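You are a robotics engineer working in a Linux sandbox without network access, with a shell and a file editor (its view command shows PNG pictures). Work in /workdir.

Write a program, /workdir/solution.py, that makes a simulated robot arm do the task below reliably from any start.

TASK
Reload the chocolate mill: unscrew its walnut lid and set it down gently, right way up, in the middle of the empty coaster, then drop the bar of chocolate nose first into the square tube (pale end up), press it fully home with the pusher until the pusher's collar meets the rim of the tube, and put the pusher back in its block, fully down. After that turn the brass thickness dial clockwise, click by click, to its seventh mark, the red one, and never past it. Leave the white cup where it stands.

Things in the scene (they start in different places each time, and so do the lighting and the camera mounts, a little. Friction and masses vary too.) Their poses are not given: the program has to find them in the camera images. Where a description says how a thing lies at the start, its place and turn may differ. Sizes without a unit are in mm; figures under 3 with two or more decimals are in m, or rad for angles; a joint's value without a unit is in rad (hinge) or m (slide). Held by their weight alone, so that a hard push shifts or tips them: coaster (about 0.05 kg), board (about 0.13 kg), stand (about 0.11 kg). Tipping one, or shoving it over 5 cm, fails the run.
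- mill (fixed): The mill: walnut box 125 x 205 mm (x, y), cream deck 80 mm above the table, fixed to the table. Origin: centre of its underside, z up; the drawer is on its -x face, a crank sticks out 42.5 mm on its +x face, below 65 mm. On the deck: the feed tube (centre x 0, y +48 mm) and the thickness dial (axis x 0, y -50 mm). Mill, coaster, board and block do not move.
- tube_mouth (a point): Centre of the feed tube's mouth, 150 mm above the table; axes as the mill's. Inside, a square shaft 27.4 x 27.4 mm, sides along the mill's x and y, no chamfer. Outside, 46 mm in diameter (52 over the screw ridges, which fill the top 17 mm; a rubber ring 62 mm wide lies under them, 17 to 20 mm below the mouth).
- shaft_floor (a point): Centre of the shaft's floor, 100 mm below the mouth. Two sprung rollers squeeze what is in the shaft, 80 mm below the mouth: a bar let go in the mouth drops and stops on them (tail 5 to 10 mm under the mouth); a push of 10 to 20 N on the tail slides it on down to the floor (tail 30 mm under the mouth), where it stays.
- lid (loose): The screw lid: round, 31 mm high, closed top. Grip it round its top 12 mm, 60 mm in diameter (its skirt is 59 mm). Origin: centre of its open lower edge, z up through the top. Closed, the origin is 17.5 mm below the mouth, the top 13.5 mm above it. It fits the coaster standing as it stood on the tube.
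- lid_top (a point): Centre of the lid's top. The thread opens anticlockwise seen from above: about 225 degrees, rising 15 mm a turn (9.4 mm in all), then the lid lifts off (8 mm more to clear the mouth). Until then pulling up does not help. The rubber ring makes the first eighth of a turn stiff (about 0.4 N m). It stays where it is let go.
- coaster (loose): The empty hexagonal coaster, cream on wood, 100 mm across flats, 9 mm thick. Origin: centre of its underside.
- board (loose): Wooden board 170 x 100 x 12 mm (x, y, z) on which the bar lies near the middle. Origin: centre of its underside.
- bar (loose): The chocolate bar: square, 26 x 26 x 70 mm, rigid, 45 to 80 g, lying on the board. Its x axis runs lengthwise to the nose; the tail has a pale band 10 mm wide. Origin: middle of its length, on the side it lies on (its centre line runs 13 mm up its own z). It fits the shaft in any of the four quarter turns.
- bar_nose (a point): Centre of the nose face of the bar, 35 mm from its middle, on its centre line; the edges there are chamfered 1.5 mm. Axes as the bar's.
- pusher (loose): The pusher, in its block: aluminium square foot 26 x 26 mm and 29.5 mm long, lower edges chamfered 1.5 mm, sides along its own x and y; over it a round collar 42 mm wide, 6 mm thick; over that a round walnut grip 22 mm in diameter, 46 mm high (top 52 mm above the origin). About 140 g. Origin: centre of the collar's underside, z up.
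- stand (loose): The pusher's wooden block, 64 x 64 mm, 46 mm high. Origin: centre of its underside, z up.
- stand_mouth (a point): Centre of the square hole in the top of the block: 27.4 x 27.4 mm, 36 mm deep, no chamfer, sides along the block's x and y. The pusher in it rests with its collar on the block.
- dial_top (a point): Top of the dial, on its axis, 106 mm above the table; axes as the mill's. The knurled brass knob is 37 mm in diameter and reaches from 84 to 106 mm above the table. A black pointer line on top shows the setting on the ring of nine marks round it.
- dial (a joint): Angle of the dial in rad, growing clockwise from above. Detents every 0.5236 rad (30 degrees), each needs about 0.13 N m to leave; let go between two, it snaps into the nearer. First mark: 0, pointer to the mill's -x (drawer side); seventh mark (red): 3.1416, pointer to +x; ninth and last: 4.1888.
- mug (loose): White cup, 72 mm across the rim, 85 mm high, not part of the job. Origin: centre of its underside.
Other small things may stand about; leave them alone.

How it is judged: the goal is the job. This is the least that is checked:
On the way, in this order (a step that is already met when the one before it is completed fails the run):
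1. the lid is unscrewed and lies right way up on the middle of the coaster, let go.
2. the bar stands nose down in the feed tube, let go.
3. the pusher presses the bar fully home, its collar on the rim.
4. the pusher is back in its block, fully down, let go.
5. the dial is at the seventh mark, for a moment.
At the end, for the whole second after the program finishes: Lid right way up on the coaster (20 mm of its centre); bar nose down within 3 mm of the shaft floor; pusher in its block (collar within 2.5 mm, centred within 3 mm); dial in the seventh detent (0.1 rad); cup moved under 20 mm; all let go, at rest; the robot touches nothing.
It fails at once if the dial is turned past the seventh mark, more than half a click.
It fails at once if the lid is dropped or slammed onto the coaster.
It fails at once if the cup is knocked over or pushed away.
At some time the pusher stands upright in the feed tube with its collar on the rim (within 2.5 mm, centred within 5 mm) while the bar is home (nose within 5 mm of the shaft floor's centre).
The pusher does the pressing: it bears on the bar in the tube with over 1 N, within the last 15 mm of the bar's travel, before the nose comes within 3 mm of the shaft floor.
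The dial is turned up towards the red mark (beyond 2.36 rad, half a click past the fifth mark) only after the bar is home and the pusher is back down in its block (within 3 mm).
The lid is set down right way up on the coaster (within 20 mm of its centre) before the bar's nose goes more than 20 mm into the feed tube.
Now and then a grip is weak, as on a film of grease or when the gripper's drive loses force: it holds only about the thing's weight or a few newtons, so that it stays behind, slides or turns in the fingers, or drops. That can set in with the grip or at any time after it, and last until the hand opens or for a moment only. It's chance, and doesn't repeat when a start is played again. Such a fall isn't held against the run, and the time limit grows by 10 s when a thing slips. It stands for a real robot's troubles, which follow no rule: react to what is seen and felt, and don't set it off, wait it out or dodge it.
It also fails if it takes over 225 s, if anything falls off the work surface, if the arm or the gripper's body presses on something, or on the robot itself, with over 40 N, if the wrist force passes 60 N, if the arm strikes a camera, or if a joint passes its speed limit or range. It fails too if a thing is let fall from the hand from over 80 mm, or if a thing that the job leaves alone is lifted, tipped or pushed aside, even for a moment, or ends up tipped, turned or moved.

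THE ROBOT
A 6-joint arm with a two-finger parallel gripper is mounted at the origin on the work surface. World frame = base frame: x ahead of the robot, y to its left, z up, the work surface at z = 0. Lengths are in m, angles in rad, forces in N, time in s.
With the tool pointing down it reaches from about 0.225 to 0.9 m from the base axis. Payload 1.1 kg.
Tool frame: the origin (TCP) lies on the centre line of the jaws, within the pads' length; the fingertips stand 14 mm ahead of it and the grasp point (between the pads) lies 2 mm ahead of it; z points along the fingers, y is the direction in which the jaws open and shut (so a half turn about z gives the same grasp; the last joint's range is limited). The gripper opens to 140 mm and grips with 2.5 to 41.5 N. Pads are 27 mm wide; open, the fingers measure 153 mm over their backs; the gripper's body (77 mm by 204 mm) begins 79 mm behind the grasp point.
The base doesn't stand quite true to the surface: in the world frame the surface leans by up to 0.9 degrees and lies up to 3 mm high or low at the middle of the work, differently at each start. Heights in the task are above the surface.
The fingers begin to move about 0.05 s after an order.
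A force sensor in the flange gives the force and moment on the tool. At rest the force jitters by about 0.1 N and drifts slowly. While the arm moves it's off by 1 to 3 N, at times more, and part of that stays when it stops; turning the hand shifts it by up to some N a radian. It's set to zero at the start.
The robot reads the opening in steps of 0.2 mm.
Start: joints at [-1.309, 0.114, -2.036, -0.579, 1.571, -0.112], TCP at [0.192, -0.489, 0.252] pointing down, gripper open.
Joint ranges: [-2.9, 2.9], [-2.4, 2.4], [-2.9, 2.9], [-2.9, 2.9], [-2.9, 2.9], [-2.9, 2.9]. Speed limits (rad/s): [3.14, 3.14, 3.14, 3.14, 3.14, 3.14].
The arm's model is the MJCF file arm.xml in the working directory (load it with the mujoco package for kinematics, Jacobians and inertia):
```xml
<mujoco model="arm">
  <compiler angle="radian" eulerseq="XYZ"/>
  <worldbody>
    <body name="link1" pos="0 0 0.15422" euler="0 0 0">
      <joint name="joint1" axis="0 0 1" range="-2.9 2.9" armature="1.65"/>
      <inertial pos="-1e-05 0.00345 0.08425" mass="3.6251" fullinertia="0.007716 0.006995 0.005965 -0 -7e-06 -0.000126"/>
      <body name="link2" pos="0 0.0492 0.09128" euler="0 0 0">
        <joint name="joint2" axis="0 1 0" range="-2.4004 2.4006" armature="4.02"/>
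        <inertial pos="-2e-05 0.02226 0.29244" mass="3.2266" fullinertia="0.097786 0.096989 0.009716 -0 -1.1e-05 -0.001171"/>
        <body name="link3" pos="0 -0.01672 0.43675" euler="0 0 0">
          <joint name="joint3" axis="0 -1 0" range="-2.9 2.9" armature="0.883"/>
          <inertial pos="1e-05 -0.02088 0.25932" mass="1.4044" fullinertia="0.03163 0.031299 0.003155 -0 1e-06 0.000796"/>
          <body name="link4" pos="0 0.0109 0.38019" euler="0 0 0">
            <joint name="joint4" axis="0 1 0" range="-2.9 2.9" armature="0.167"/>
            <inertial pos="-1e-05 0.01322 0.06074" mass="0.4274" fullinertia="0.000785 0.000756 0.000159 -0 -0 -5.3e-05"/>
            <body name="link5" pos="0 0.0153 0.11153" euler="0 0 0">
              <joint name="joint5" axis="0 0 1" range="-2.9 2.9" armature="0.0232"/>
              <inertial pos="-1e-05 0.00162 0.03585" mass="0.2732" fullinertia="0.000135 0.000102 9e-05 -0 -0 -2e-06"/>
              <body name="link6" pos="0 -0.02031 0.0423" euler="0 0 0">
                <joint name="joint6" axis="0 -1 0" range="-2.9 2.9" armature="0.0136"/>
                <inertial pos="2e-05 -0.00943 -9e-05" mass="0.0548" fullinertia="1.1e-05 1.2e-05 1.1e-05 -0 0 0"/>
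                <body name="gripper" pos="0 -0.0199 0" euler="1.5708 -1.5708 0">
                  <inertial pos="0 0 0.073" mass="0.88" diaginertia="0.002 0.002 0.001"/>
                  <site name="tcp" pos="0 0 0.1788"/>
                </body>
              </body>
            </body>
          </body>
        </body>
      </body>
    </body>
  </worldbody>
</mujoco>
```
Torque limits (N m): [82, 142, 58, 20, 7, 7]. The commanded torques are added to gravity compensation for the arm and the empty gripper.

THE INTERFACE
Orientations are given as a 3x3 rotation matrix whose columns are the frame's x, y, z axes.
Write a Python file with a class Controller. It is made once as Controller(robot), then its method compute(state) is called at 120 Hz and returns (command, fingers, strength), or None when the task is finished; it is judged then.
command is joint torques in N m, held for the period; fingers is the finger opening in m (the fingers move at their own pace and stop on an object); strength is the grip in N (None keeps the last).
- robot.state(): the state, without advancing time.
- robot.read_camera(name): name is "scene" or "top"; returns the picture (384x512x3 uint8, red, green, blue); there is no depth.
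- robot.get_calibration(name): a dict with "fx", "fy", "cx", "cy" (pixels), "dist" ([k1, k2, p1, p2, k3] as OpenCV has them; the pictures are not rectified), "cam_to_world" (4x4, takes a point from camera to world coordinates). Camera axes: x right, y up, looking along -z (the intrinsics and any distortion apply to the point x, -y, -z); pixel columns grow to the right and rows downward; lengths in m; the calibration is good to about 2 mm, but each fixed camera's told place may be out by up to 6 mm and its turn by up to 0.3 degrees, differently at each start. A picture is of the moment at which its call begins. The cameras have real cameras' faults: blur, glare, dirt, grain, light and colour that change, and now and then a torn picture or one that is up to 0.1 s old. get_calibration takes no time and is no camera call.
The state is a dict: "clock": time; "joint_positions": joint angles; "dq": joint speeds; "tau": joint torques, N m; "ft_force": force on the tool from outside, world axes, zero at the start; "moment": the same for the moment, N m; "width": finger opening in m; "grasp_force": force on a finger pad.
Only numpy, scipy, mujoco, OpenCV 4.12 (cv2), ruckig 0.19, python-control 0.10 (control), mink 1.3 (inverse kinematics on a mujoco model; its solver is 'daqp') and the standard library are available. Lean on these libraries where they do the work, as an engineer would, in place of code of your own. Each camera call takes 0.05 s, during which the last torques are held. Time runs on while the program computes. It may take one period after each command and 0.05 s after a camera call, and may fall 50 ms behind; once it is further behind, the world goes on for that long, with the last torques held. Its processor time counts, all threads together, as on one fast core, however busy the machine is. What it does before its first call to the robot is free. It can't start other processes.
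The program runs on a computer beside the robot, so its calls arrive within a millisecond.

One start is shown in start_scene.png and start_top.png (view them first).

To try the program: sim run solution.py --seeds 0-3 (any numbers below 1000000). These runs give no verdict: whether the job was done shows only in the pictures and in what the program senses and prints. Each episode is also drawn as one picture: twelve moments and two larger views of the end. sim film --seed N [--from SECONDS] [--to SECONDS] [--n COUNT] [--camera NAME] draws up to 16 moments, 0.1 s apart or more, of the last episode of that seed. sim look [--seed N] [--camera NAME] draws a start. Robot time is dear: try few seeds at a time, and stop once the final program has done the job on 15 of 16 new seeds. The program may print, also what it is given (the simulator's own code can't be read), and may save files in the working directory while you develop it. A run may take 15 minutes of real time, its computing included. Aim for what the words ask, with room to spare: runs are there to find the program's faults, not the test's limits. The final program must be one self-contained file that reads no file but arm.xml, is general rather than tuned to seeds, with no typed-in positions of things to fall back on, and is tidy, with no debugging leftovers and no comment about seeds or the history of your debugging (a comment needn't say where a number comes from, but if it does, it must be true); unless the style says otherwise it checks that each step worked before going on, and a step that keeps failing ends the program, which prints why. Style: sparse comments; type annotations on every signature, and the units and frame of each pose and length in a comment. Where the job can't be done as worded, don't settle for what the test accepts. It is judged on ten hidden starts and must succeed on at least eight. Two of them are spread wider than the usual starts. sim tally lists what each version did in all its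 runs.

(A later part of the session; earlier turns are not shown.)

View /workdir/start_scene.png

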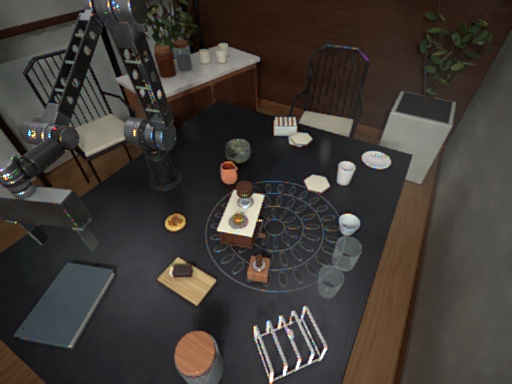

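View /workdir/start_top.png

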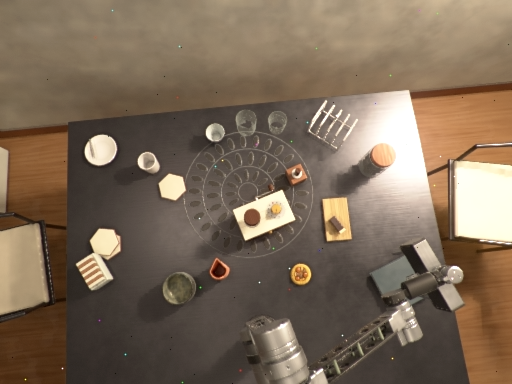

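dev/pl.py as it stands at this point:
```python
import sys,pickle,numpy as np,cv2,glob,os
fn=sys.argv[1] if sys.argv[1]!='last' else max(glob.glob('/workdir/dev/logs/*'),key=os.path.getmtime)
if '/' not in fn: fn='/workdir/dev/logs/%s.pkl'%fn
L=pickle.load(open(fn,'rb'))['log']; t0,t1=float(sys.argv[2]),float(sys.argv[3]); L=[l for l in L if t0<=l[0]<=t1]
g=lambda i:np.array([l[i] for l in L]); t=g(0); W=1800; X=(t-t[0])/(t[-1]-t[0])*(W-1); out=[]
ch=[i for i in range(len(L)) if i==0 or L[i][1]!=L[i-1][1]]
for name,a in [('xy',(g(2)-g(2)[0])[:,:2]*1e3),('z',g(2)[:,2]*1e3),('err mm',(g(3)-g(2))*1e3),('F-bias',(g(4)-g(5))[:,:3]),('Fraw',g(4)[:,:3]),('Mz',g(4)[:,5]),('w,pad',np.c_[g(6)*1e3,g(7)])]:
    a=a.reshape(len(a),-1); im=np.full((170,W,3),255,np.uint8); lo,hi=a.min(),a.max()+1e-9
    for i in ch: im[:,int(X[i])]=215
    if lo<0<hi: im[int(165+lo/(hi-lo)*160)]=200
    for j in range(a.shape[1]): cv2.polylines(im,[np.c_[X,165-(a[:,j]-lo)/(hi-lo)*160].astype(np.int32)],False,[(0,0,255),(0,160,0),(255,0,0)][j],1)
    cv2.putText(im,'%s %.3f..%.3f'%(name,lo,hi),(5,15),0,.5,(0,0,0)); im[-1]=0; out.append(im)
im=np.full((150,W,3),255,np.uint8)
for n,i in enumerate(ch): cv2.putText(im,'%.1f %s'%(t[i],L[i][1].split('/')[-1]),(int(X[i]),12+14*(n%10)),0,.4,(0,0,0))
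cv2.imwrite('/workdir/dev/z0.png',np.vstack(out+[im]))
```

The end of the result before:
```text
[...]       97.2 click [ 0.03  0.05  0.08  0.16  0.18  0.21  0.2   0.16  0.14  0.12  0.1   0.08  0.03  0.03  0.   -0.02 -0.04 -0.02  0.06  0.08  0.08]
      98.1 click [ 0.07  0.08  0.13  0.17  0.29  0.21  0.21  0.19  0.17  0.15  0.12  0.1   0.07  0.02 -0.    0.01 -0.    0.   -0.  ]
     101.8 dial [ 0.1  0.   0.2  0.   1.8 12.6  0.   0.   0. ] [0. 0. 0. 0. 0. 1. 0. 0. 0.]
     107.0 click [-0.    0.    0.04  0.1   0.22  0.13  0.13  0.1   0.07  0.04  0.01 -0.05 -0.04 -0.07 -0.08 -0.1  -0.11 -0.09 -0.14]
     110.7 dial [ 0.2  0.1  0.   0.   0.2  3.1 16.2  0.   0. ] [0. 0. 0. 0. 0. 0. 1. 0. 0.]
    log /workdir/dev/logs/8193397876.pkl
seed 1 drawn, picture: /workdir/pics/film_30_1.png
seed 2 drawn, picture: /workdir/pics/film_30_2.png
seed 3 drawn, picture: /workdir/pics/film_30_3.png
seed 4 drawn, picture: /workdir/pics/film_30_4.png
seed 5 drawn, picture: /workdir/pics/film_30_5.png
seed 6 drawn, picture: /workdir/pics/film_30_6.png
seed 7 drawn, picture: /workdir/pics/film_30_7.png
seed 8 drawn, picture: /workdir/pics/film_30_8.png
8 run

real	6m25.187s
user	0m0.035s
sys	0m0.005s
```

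```bash
cd /workdir/dev; python3 pl.py 7998029725 34 40; cp z0.png z1.png; python3 pl.py 8004713595 33 53; cp z0.png z2.png;  python3 pl.py 8171762610 58 76; cd ..; sim film --seed 2 --from 36.5 --to 40.5 --n 12
```

View /workdir/dev/z1.png

View /workdir/dev/z2.png

View /workdir/dev/z0.png

View /workdir/pics/film_30_2.png

```text
picture: /workdir/pics/part_1_2.png
```

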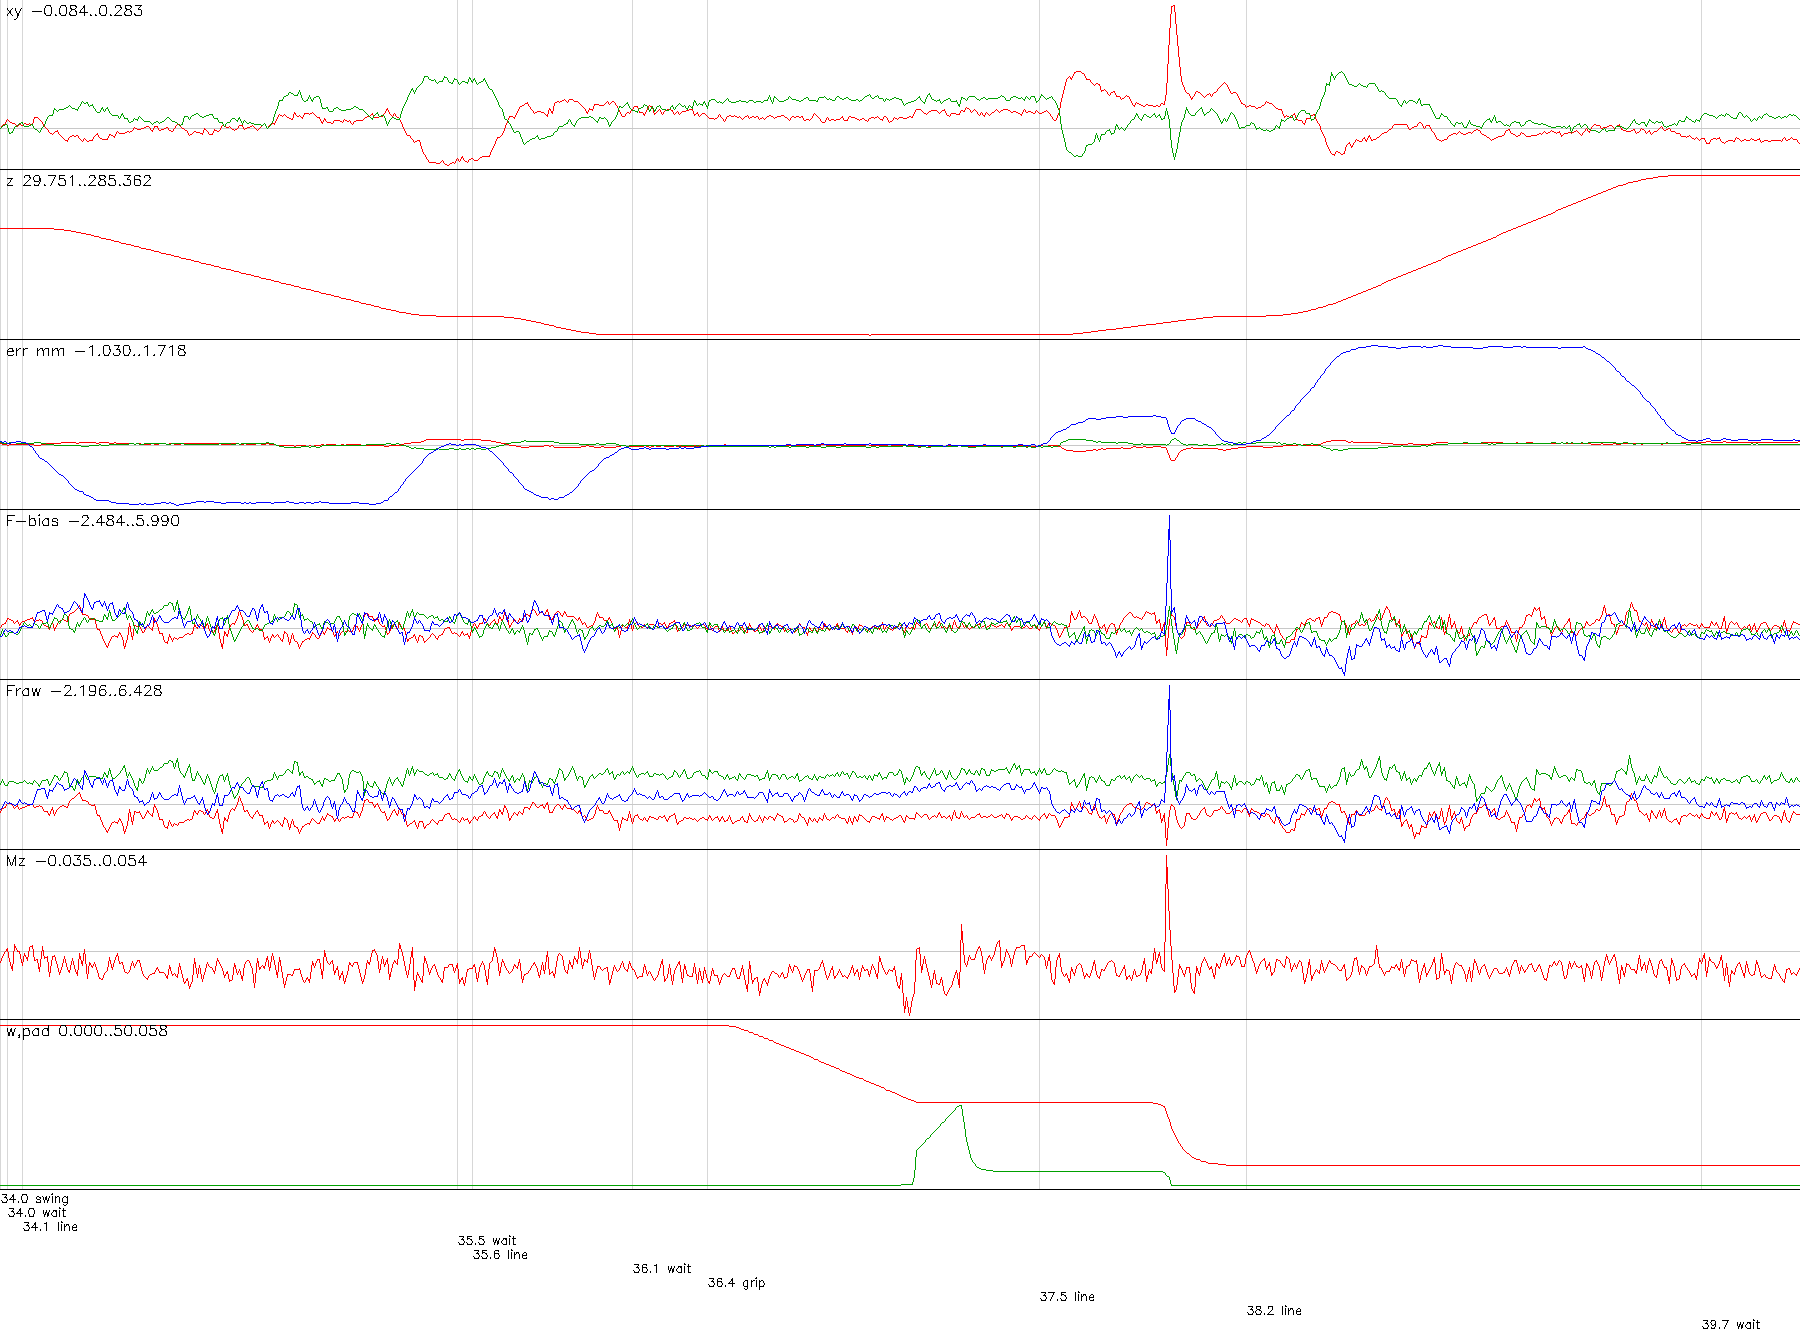

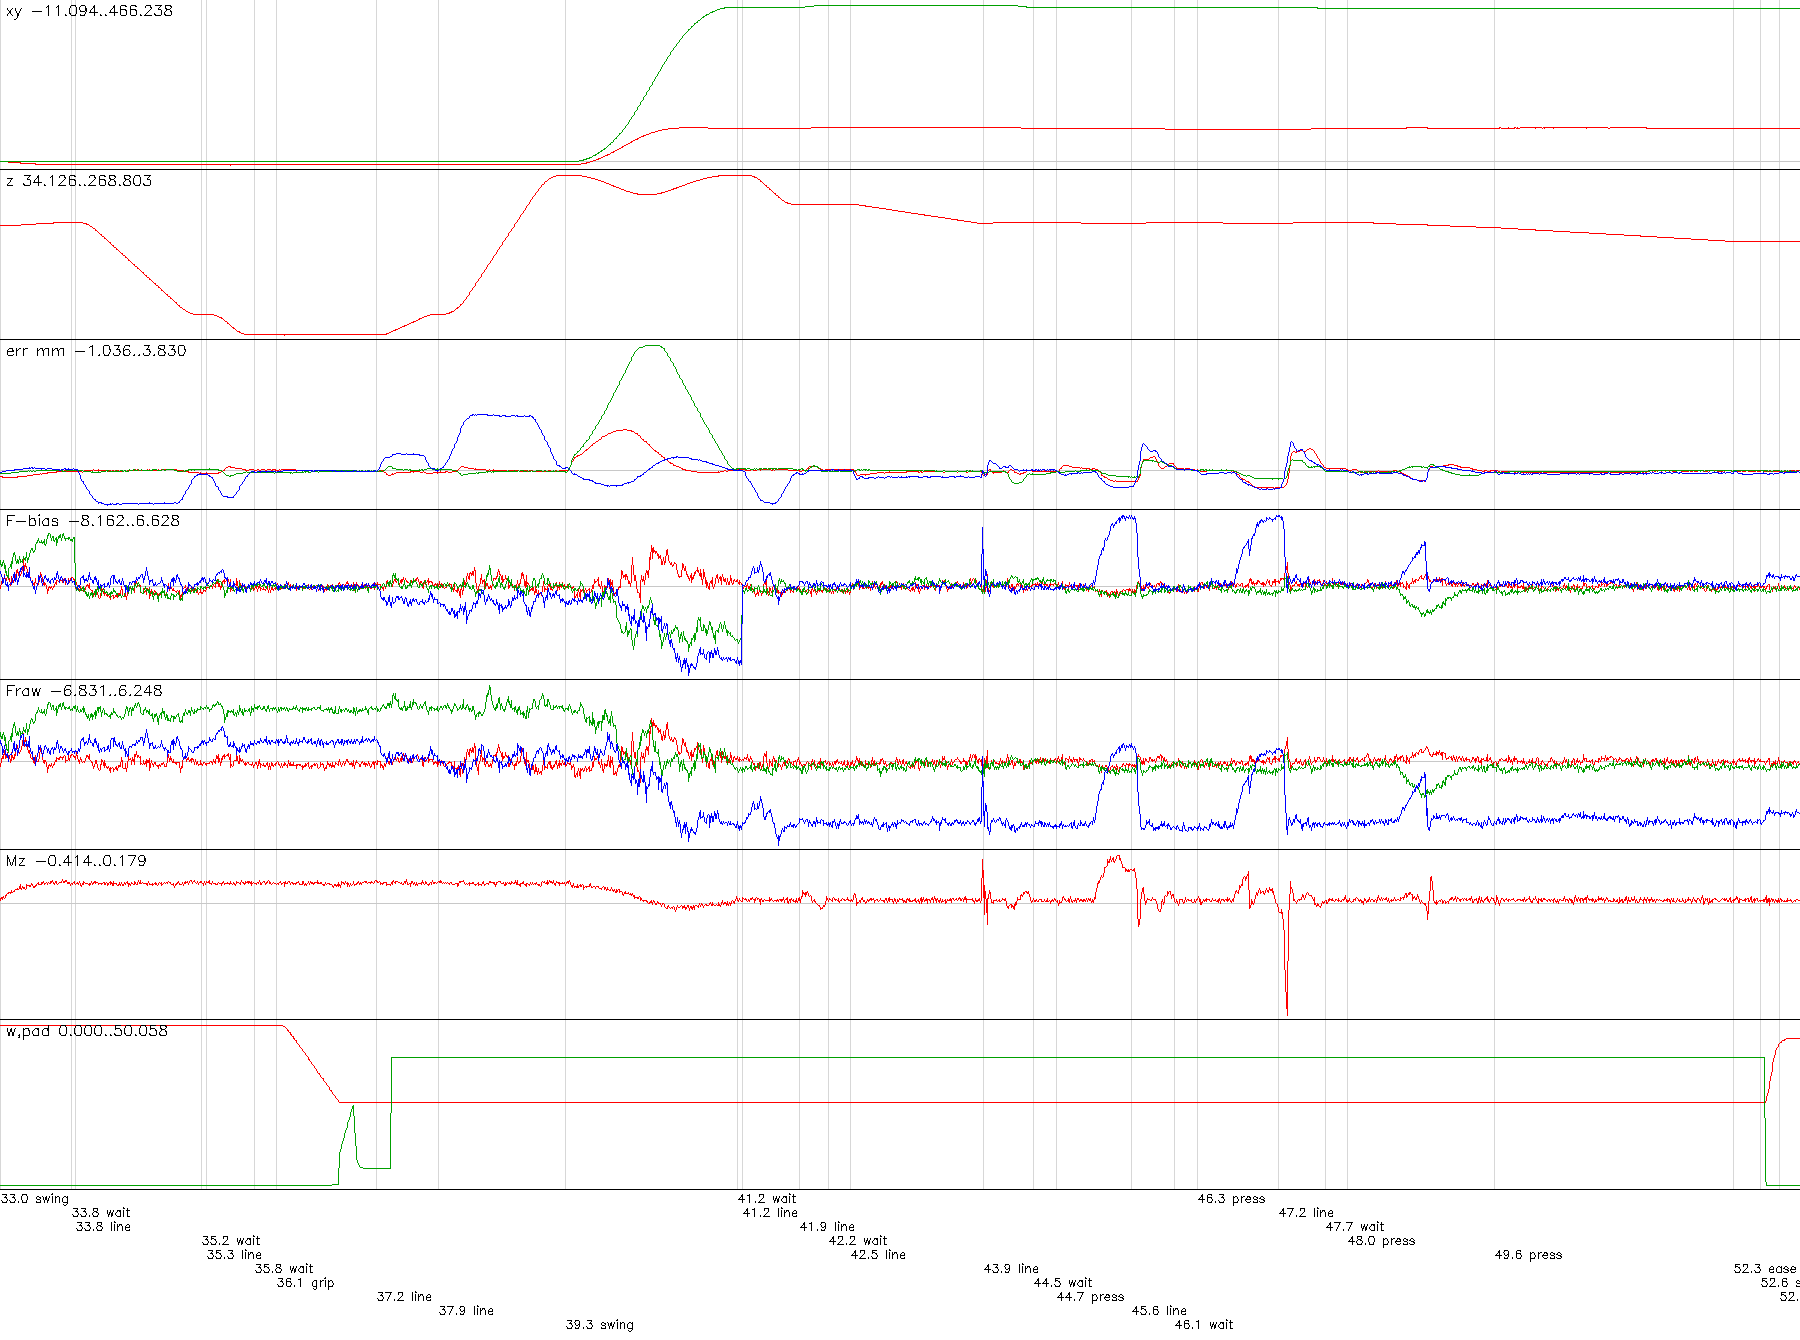

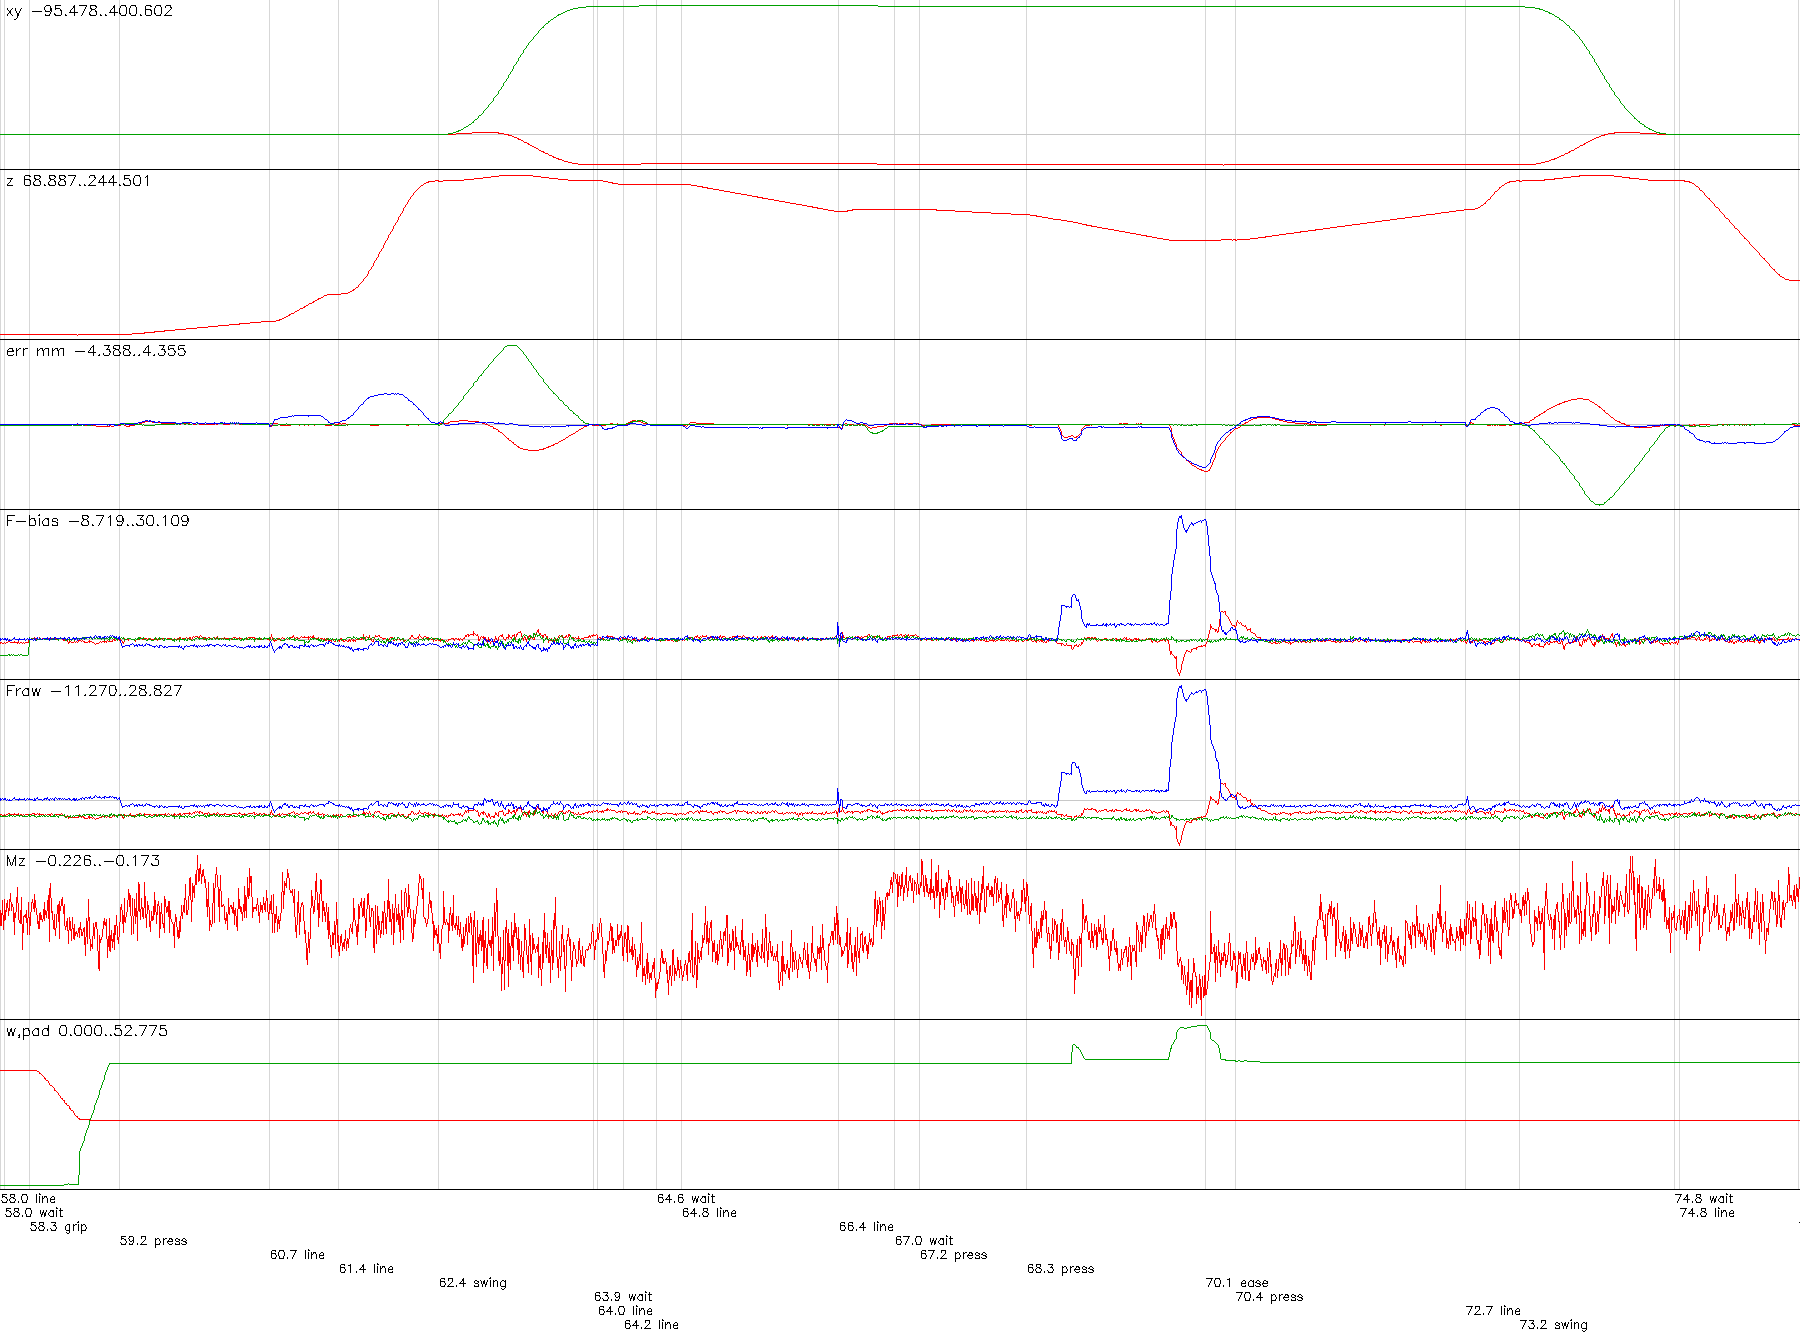

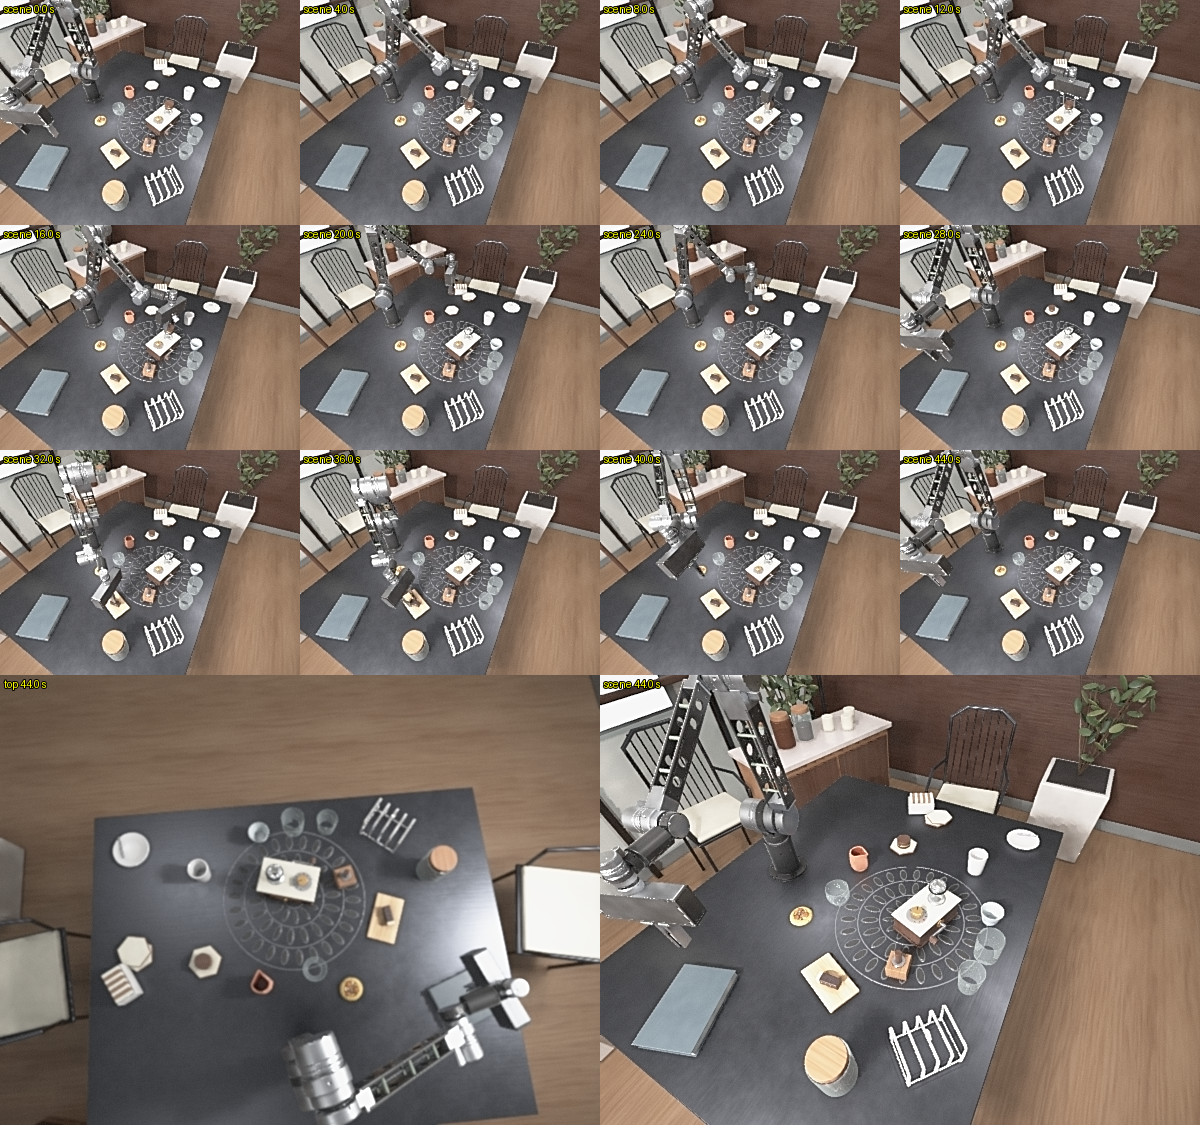

